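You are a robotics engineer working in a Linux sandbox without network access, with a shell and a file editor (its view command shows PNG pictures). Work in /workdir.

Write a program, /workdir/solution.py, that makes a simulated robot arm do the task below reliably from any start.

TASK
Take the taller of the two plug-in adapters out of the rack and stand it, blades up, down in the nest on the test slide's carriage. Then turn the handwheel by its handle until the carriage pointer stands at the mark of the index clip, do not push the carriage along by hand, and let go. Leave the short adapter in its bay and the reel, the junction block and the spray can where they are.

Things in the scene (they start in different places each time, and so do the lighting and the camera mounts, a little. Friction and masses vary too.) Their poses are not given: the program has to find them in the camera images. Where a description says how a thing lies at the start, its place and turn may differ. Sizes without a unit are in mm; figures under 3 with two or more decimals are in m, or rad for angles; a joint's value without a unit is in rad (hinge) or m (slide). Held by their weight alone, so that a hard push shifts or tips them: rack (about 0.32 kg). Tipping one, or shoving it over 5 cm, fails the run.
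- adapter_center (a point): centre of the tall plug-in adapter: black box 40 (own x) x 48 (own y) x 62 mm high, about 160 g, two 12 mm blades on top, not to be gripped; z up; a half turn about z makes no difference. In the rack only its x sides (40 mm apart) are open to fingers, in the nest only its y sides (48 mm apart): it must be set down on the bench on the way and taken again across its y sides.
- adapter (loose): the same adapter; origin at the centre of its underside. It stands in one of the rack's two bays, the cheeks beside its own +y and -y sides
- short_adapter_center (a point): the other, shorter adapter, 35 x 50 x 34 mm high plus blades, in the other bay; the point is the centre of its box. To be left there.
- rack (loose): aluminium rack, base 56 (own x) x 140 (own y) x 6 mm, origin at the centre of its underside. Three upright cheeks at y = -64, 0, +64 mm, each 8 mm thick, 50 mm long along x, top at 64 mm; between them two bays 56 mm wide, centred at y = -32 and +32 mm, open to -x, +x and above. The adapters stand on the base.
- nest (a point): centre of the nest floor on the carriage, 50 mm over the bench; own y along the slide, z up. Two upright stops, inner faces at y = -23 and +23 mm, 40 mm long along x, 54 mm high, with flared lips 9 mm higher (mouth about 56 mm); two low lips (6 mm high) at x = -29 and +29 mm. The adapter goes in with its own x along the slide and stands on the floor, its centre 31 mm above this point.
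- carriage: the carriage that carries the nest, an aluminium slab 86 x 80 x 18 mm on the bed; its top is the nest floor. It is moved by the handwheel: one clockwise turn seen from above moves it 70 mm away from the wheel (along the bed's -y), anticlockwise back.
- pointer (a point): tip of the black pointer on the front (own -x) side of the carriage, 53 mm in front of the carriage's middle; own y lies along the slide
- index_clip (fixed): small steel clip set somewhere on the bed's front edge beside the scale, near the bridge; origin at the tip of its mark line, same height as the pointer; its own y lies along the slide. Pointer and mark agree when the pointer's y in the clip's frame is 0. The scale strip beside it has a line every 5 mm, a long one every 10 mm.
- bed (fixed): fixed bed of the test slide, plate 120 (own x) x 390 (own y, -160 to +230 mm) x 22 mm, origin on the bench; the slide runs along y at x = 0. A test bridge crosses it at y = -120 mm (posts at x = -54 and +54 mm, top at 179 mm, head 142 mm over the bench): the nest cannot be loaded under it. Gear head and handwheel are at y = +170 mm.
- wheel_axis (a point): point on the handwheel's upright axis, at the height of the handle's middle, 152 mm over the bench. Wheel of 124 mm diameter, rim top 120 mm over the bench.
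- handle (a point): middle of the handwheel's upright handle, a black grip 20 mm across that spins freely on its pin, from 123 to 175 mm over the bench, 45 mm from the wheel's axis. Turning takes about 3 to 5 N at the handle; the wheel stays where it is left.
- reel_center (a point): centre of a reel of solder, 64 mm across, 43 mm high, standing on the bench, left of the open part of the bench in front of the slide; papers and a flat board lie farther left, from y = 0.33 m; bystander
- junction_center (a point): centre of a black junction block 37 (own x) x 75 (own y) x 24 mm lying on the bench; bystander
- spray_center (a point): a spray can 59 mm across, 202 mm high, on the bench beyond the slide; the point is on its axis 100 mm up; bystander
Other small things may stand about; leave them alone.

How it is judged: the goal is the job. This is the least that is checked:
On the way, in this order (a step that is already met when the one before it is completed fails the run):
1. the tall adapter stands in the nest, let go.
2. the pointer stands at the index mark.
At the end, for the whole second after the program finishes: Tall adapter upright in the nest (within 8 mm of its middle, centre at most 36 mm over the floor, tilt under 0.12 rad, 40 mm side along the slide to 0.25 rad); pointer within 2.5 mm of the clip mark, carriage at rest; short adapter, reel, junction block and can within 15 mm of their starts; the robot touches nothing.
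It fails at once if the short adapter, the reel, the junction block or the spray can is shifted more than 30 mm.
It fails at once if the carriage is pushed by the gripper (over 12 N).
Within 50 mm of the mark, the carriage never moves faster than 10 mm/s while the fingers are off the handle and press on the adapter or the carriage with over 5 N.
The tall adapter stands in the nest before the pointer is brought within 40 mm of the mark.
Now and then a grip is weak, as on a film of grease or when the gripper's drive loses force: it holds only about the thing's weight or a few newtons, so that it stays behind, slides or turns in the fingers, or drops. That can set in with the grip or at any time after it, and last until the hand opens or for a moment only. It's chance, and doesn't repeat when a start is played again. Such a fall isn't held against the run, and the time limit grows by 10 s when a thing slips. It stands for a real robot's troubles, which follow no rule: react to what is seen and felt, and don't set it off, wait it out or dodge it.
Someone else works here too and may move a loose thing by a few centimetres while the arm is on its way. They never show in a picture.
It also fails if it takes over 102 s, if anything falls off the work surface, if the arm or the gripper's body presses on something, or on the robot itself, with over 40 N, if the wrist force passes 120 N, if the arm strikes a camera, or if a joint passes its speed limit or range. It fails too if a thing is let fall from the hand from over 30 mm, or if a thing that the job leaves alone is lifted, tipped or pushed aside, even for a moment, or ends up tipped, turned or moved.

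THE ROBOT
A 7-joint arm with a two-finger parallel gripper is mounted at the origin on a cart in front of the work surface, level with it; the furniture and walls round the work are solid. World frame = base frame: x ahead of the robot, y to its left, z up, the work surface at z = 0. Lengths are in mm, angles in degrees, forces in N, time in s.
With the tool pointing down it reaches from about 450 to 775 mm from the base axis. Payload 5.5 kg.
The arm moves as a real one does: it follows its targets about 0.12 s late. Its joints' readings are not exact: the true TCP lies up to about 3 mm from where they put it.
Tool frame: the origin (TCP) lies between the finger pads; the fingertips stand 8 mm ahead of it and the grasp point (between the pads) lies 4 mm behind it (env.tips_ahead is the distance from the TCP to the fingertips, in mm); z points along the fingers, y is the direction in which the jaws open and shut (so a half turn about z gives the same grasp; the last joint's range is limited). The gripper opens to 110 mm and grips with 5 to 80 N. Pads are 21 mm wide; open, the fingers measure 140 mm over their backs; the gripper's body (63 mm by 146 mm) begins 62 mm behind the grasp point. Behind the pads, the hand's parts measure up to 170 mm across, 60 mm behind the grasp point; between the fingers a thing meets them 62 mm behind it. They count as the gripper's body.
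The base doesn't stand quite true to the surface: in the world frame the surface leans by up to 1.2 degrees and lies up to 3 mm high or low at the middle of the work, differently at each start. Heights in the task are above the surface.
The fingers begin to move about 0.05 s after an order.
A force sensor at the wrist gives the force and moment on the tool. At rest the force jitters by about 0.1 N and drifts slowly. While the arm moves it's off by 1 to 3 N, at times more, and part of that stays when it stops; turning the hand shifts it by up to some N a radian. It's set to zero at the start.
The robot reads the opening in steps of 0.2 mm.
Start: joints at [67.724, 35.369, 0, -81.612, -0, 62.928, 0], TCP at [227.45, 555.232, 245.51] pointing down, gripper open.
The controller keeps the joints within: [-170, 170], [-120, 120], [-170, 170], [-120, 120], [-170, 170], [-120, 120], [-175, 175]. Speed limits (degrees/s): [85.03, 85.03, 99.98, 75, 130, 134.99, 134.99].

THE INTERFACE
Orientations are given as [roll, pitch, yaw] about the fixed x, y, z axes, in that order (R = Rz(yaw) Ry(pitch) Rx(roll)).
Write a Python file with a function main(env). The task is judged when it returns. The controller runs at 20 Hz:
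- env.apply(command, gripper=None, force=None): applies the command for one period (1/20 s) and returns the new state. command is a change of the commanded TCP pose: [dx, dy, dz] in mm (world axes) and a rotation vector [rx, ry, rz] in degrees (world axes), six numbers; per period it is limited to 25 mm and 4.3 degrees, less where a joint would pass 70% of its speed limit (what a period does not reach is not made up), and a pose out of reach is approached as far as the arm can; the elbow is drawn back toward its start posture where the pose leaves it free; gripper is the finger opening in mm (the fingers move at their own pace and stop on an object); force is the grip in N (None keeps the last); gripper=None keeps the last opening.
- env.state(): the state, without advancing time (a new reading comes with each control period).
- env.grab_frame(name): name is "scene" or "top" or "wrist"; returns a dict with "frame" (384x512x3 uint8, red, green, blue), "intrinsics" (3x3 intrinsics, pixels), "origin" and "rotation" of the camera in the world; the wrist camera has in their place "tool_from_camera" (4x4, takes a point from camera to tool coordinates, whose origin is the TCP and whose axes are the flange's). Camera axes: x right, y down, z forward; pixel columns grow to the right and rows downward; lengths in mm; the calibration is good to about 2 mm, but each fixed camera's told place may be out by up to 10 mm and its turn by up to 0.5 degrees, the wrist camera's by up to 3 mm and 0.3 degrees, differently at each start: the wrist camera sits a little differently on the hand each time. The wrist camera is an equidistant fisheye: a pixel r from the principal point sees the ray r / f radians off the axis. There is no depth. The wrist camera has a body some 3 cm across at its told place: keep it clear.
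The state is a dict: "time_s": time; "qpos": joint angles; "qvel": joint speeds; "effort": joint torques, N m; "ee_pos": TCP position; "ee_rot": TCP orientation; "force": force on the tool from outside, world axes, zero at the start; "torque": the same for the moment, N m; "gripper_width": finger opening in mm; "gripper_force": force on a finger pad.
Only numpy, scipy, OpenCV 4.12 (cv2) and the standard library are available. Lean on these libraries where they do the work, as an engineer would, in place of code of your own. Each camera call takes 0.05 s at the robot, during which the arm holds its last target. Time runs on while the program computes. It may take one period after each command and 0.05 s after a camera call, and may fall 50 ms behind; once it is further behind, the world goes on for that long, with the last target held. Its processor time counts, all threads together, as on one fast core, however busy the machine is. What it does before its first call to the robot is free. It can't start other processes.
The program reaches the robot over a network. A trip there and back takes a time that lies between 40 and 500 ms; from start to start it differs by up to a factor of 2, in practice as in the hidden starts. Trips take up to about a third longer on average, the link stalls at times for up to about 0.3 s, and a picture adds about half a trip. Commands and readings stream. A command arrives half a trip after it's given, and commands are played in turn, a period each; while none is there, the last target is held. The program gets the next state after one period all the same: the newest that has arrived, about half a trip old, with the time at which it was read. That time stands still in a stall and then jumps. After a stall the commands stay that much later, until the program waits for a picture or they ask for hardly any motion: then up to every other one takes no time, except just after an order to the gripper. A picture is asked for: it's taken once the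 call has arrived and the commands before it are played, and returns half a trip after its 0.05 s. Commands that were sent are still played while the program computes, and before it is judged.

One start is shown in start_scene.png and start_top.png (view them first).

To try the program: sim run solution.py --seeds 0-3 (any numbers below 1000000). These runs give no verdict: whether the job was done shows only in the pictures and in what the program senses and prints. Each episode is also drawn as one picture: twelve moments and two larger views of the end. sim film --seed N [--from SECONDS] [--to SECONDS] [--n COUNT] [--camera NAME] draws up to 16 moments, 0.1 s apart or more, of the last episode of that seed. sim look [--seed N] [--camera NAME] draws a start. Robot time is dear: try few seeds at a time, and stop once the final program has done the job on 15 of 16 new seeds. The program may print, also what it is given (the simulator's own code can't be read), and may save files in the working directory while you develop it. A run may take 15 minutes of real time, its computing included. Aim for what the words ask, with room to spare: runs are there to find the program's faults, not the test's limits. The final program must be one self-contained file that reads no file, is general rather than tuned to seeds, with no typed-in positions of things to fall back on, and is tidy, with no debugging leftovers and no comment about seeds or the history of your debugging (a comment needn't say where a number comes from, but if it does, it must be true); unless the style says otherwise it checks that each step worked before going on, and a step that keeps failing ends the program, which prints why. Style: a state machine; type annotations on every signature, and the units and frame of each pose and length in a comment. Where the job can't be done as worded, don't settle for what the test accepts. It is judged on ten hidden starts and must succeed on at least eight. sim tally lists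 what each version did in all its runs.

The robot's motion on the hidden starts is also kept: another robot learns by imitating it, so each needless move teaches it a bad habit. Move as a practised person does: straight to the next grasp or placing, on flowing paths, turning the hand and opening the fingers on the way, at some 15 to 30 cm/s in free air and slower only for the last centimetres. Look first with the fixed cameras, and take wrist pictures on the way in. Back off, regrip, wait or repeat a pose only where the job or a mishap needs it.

View /workdir/start_scene.png

View /workdir/start_top.png

```bash
cd /workdir; ls -la; sim --help; sim run --help; sim look --help; sim film --help; nproc; python3 -V; python3 -c "import matplotlib; print(matplotlib.__version__)"
```

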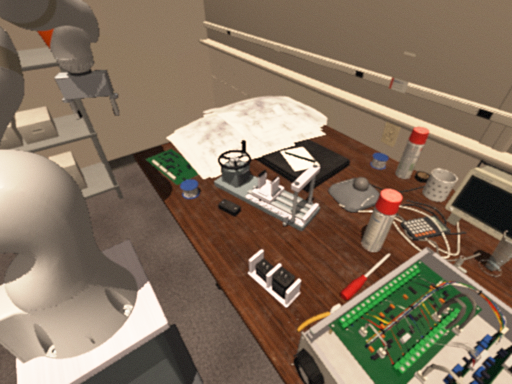

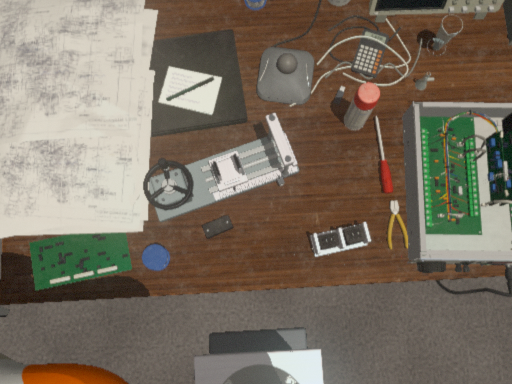

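```text
total 656
drwxr-xr-x  3 agent agent   4096 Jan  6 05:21 .
drwxr-xr-x 23 root  root    4096 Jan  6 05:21 ..
drwxr-xr-x  2 agent agent   4096 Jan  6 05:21 pics
-rw-r--r--  1 agent agent 339892 Jan  1  1970 start_scene.png
-rw-r--r--  1 agent agent 318082 Jan  1  1970 start_top.png
usage: sim [-h] {run,look,film,tally} ...

positional arguments:
  {run,look,film,tally}

options:
  -h, --help            show this help message and exit
usage: sim run [-h] [--seeds SEEDS] [--film] program

positional arguments:
  program

options:
  -h, --help     show this help message and exit
  --seeds SEEDS
  --film
usage: sim look [-h] [--seed SEED] [--camera CAMERA]

options:
  -h, --help       show this help message and exit
  --seed SEED
  --camera CAMERA
usage: sim film [-h] [--seed SEED] [--from START] [--to STOP] [--n N]
                [--camera CAMERA]

options:
  -h, --help       show this help message and exit
  --seed SEED
  --from START
  --to STOP
  --n N
  --camera CAMERA
4
Python 3.13.15
Traceback (most recent call last):
  File "<string>", line 1, in <module>
    import matplotlib; print(matplotlib.__version__)
    ^^^^^^^^^^^^^^^^^
ModuleNotFoundError: No module named 'matplotlib'
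```

```bash
cd /workdir; for s in 0 1 2 3; do sim look --seed $s; done; sim look --seed 0 --camera wrist; ls -la pics; sim tally; pip list 2>/dev/null
```

```text
picture: /workdir/pics/look_1.png
picture: /workdir/pics/look_2.png
picture: /workdir/pics/look_3.png
picture: /workdir/pics/look_4.png
picture: /workdir/pics/look_5.png
total 1528
drwxr-xr-x 2 agent agent   4096 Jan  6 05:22 .
drwxr-xr-x 3 agent agent   4096 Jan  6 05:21 ..
-rw-r--r-- 1 agent agent 329379 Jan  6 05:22 look_1.png
-rw-r--r-- 1 agent agent 335271 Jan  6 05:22 look_2.png
-rw-r--r-- 1 agent agent 339792 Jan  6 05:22 look_3.png
-rw-r--r-- 1 agent agent 334023 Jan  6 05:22 look_4.png
-rw-r--r-- 1 agent agent 211358 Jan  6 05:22 look_5.png
no runs yet
```

```bash
cd /workdir; for s in 0 1 2 3 4 5 6 7; do sim look --seed $s --camera top; done; python3 -c "
import cv2,numpy as np
ims=[cv2.imread(f'pics/look_{i}.png') for i in range(1,14)]
print([i.shape for i in ims])
cv2.imwrite('a.png',np.vstack([np.hstack(ims[0:3]),np.hstack([ims[3],ims[4],ims[4]])]))
cv2.imwrite('b.png',np.vstack([np.hstack(ims[5:8]),np.hstack(ims[8:11]),np.hstack([ims[11],ims[12],ims[12]])]))
"
```

View /workdir/a.png

View /workdir/b.png

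```text
picture: /workdir/pics/look_6.png
picture: /workdir/pics/look_7.png
picture: /workdir/pics/look_8.png
picture: /workdir/pics/look_9.png
picture: /workdir/pics/look_10.png
picture: /workdir/pics/look_11.png
picture: /workdir/pics/look_12.png
picture: /workdir/pics/look_13.png
[(384, 512, 3), (384, 512, 3), (384, 512, 3), (384, 512, 3), (384, 512, 3), (384, 512, 3), (384, 512, 3), (384, 512, 3), (384, 512, 3), (384, 512, 3), (384, 512, 3), (384, 512, 3), (384, 512, 3)]
```

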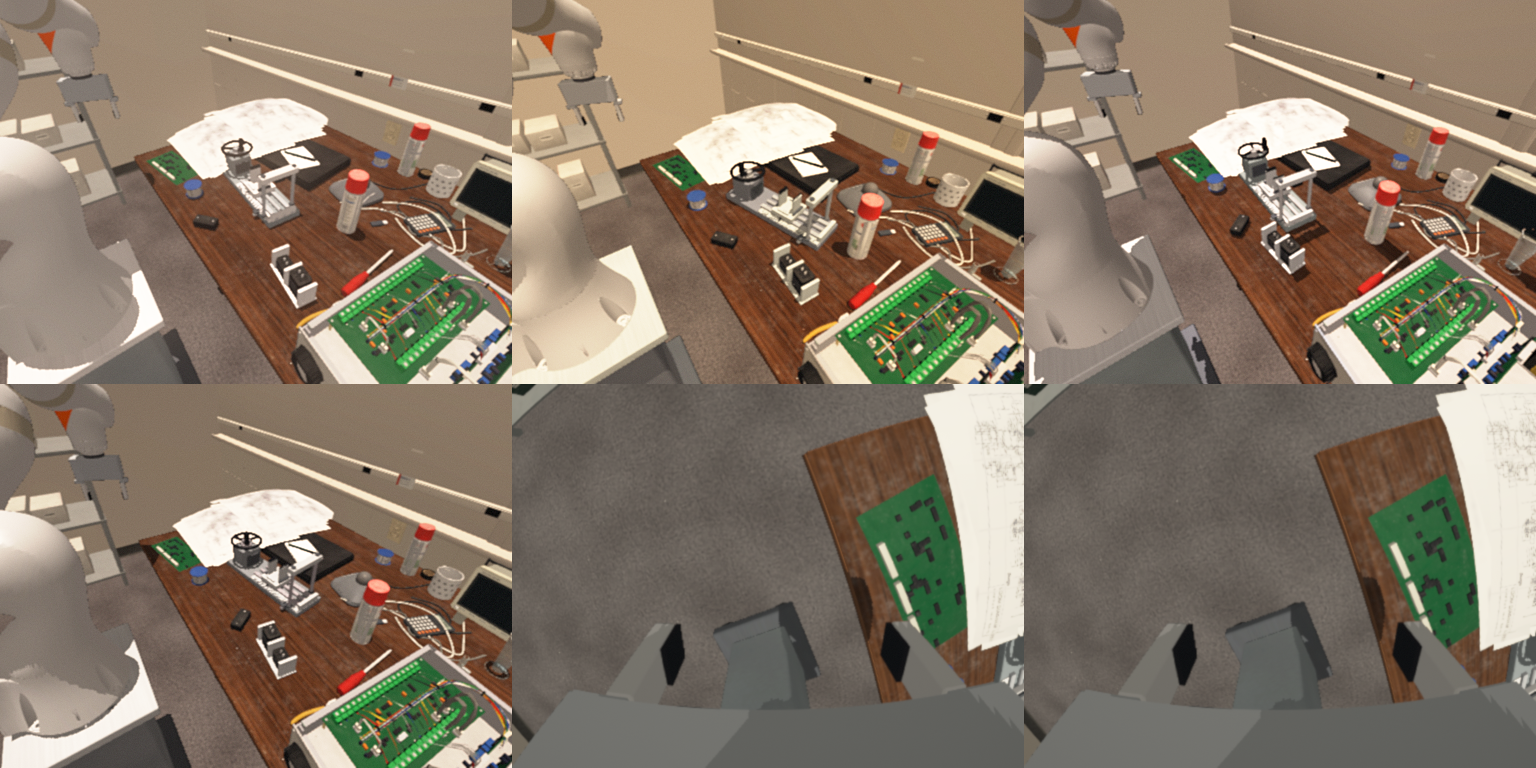

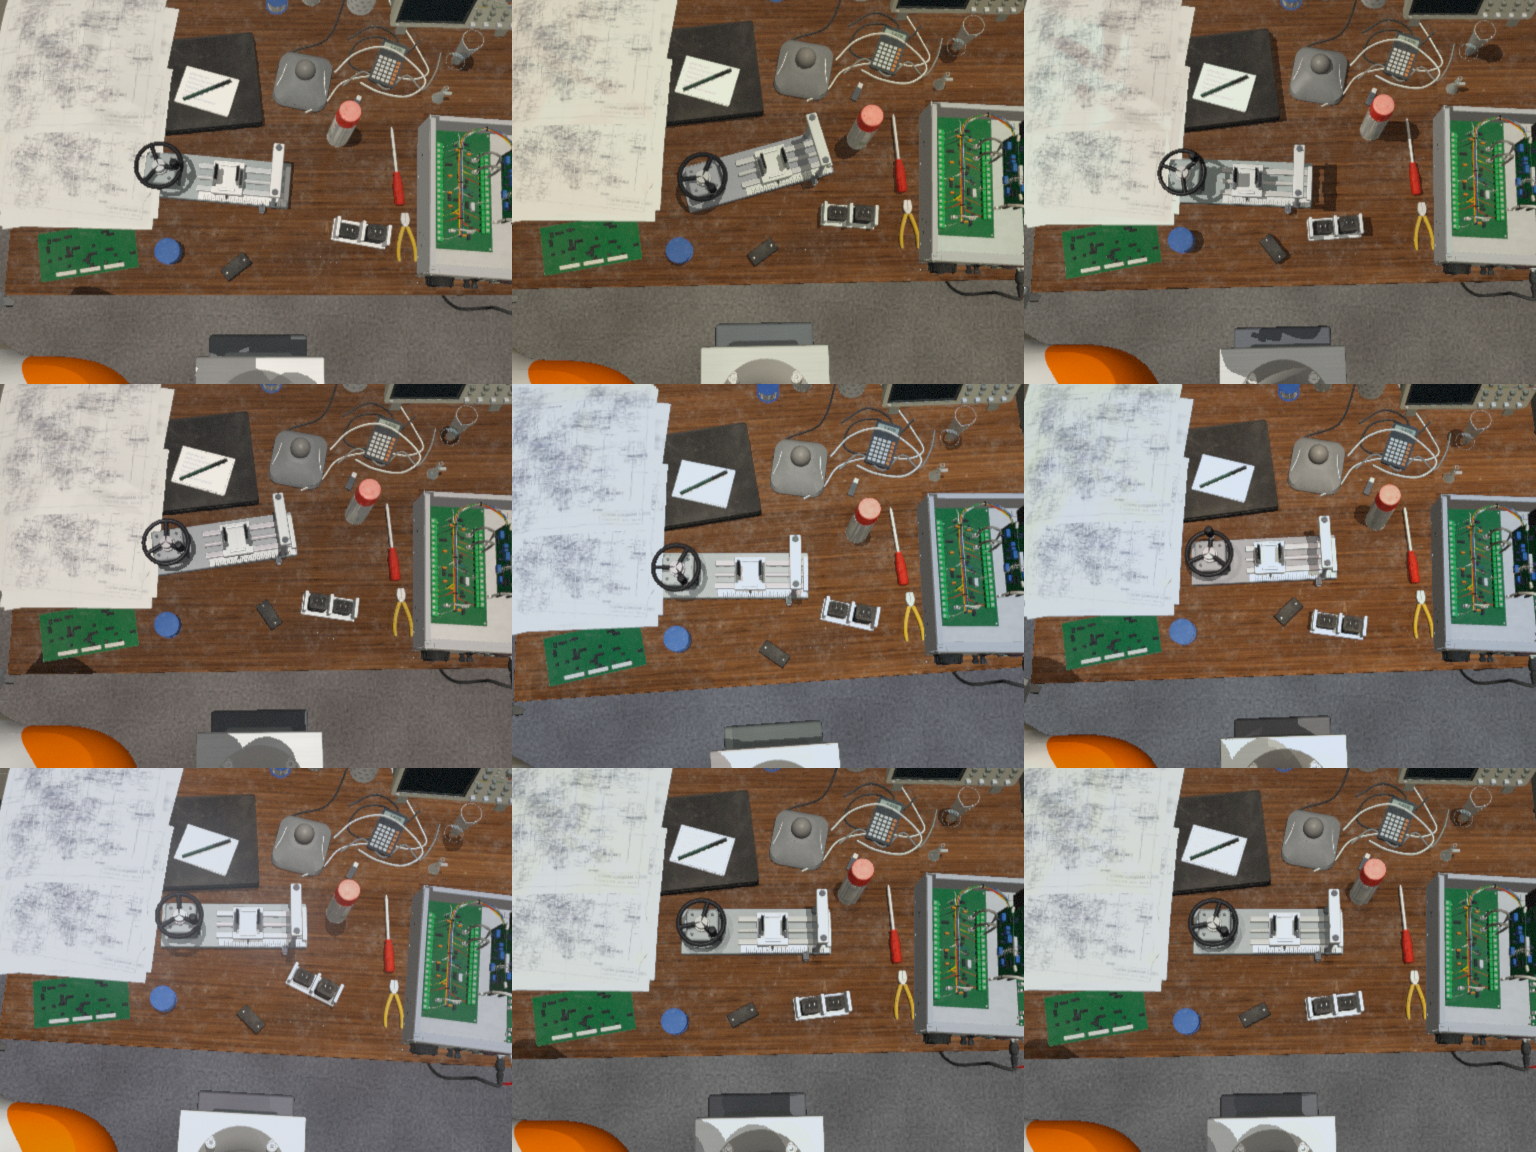

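```bash
cd /workdir; mkdir -p dev data; cat > dev/cap0.py <<'E'
import numpy as np, pickle, time
def main(env):
    np.set_printoptions(precision=3,suppress=True)
    s=env.state(); print(s, env.tips_ahead, [a for a in dir(env) if not a.startswith('_')])
    out={}
    for n in ('top','scene','wrist'):
        f=env.grab_frame(n); out[n]=f
        print(n,{k:v for k,v in f.items() if k!='frame'}, env.state()['time_s'])
    for i in range(30):
        s=env.apply([0,-5 if i<15 else 0,0,0,0,0]); print(s['time_s'],s['ee_pos'],s['force'])
    pickle.dump(out,open('data/c0.pkl','wb'))
E
time sim run dev/cap0.py --seeds 0; ls data
```

```text
seed 0: ran (3.78 s)
  peaks (forces smoothed over 0.04 s; joint_speed as a share of its limit): {'wrist_N': 1.66, 'joint_speed': 0.24}
  printed:
    {'time_s': 0.0, 'qpos': array([ 67.723,  35.369,   0.001, -81.612,  -0.   ,  62.927,   0.001]), 'qvel': array([-0.051, -0.017, -0.025, -0.002,  0.014,  0.062,  0.009]), 'effort': array([ -0.317, -60.564,  -0.654,  24.512,  -0.651,   0.049,   0.023]), 'ee_pos': array([227.449, 555.237, 245.513]), 'ee_rot': array([ 180.   ,    0.092, -112.277]), 'force': array([0., 0., 0.]), 'torque': array([-0.003, -0.002, -0.004]), 'gripper_force': 0.0, 'gripper_width': 110.594} 8.0 ['Unreachable', 'apply', 'grab_frame', 'state', 'tips_ahead']
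    top {'intrinsics': array([[537.392,   0.   , 254.458],
           [  0.   , 537.392, 187.76 ],
           [  0.   ,   0.   ,   1.   ]]), 'origin': array([ 286.04 ,   -0.903, 1401.664]), 'rotation': array([-167.871,    0.591,  -90.408])} 0.1917
    scene {'intrinsics': array([[272.519,   0.   , 259.973],
           [  0.   , 272.519, 191.274],
           [  0.   ,   0.   ,   1.   ]]), 'origin': array([ 163.028, -566.646,  628.843]), 'rotation': array([-127.813,    2.077,  -35.743])} 0.5083
    wrist {'intrinsics': array([[297.319,   0.   , 257.126],
           [  0.   , 297.319, 192.052],
           [  0.   ,   0.   ,   1.   ]]), 'tool_from_camera': array([[  -0.001,    0.951,    0.308,  -78.554],
           [  -1.   ,   -0.001,   -0.001,    6.111],
           [  -0.   ,   -0.308,    0.951, -129.446],
           [   0.   ,    0.   ,    0.   ,    1.   ]])} 0.775
    0.8583 [227.452 555.233 245.511] [-0.008 -0.228  0.09 ]
    0.9 [227.451 555.231 245.512] [0.01  0.038 0.139]
    0.9583 [227.451 555.229 245.507] [-0.126  0.103  0.253]
    0.9917 [227.472 555.225 245.513] [0.281 0.993 0.145]
    1.0417 [227.416 554.142 245.447] [-0.077  2.378  0.305]
    1.0833 [227.385 551.772 245.444] [-0.204  1.774  0.068]
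    1.15 [227.409 546.256 245.457] [ 0.273  0.588 -0.196]
    1.1833 [227.437 543.136 245.471] [ 0.214  0.098 -0.092]
    1.2333 [227.459 538.293 245.496] [-0.067  0.272 -0.316]
    1.3083 [227.478 530.872 245.518] [-0.95   0.499 -0.146]
    1.3333 [227.479 528.386 245.52 ] [-0.742  0.354 -0.24 ]
    1.3833 [227.489 523.398 245.531] [ 0.184  0.856 -0.046]
    1.4333 [227.484 518.399 245.532] [ 0.135 -0.388 -0.187]
    1.5083 [227.492 511.034 245.533] [ 0.461 -1.312 -0.341]
    1.5583 [227.511 507.294 245.56 ] [-0.502  0.733 -0.079]
    1.6083 [227.471 503.389 245.541] [-0.003  1.472  0.279]
    1.6333 [227.472 501.196 245.537] [-0.002  0.488  0.55 ]
    1.6833 [227.468 496.515 245.52 ] [-0.337  0.483 -0.216]
    1.7583 [227.486 489.175 245.524] [-0.092  0.363 -0.604]
    1.8083 [227.504 484.666 245.53 ] [-0.126 -1.744 -0.417]
    1.8417 [227.519 482.733 245.549] [ 0.009 -1.624 -0.143]
    1.9083 [227.552 481.036 245.617] [ 0.175 -0.447 -0.036]
    1.9333 [227.527 480.737 245.589] [ 0.247 -0.136 -0.076]
    1.975 [227.48  480.477 245.56 ] [ 0.006 -0.162 -0.146]
    2.0583 [227.456 480.293 245.526] [ 0.077  0.378 -0.15 ]
    2.0833 [227.461 480.268 245.523] [-0.013  0.035 -0.057]
    2.1417 [227.451 480.247 245.518] [ 0.185  0.397 -0.137]
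    2.2 [227.431 480.243 245.509] [-0.161  0.312 -0.287]
    2.25 [227.434 480.242 245.514] [-0.133  0.435 -0.329]
    2.3 [227.446 480.23  245.501] [-0.114  0.387 -0.296]
seed 0 drawn, picture: /workdir/pics/film_1_0.png
1 run
c0.pkl

real	0m5.443s
user	0m0.025s
sys	0m0.000s
```

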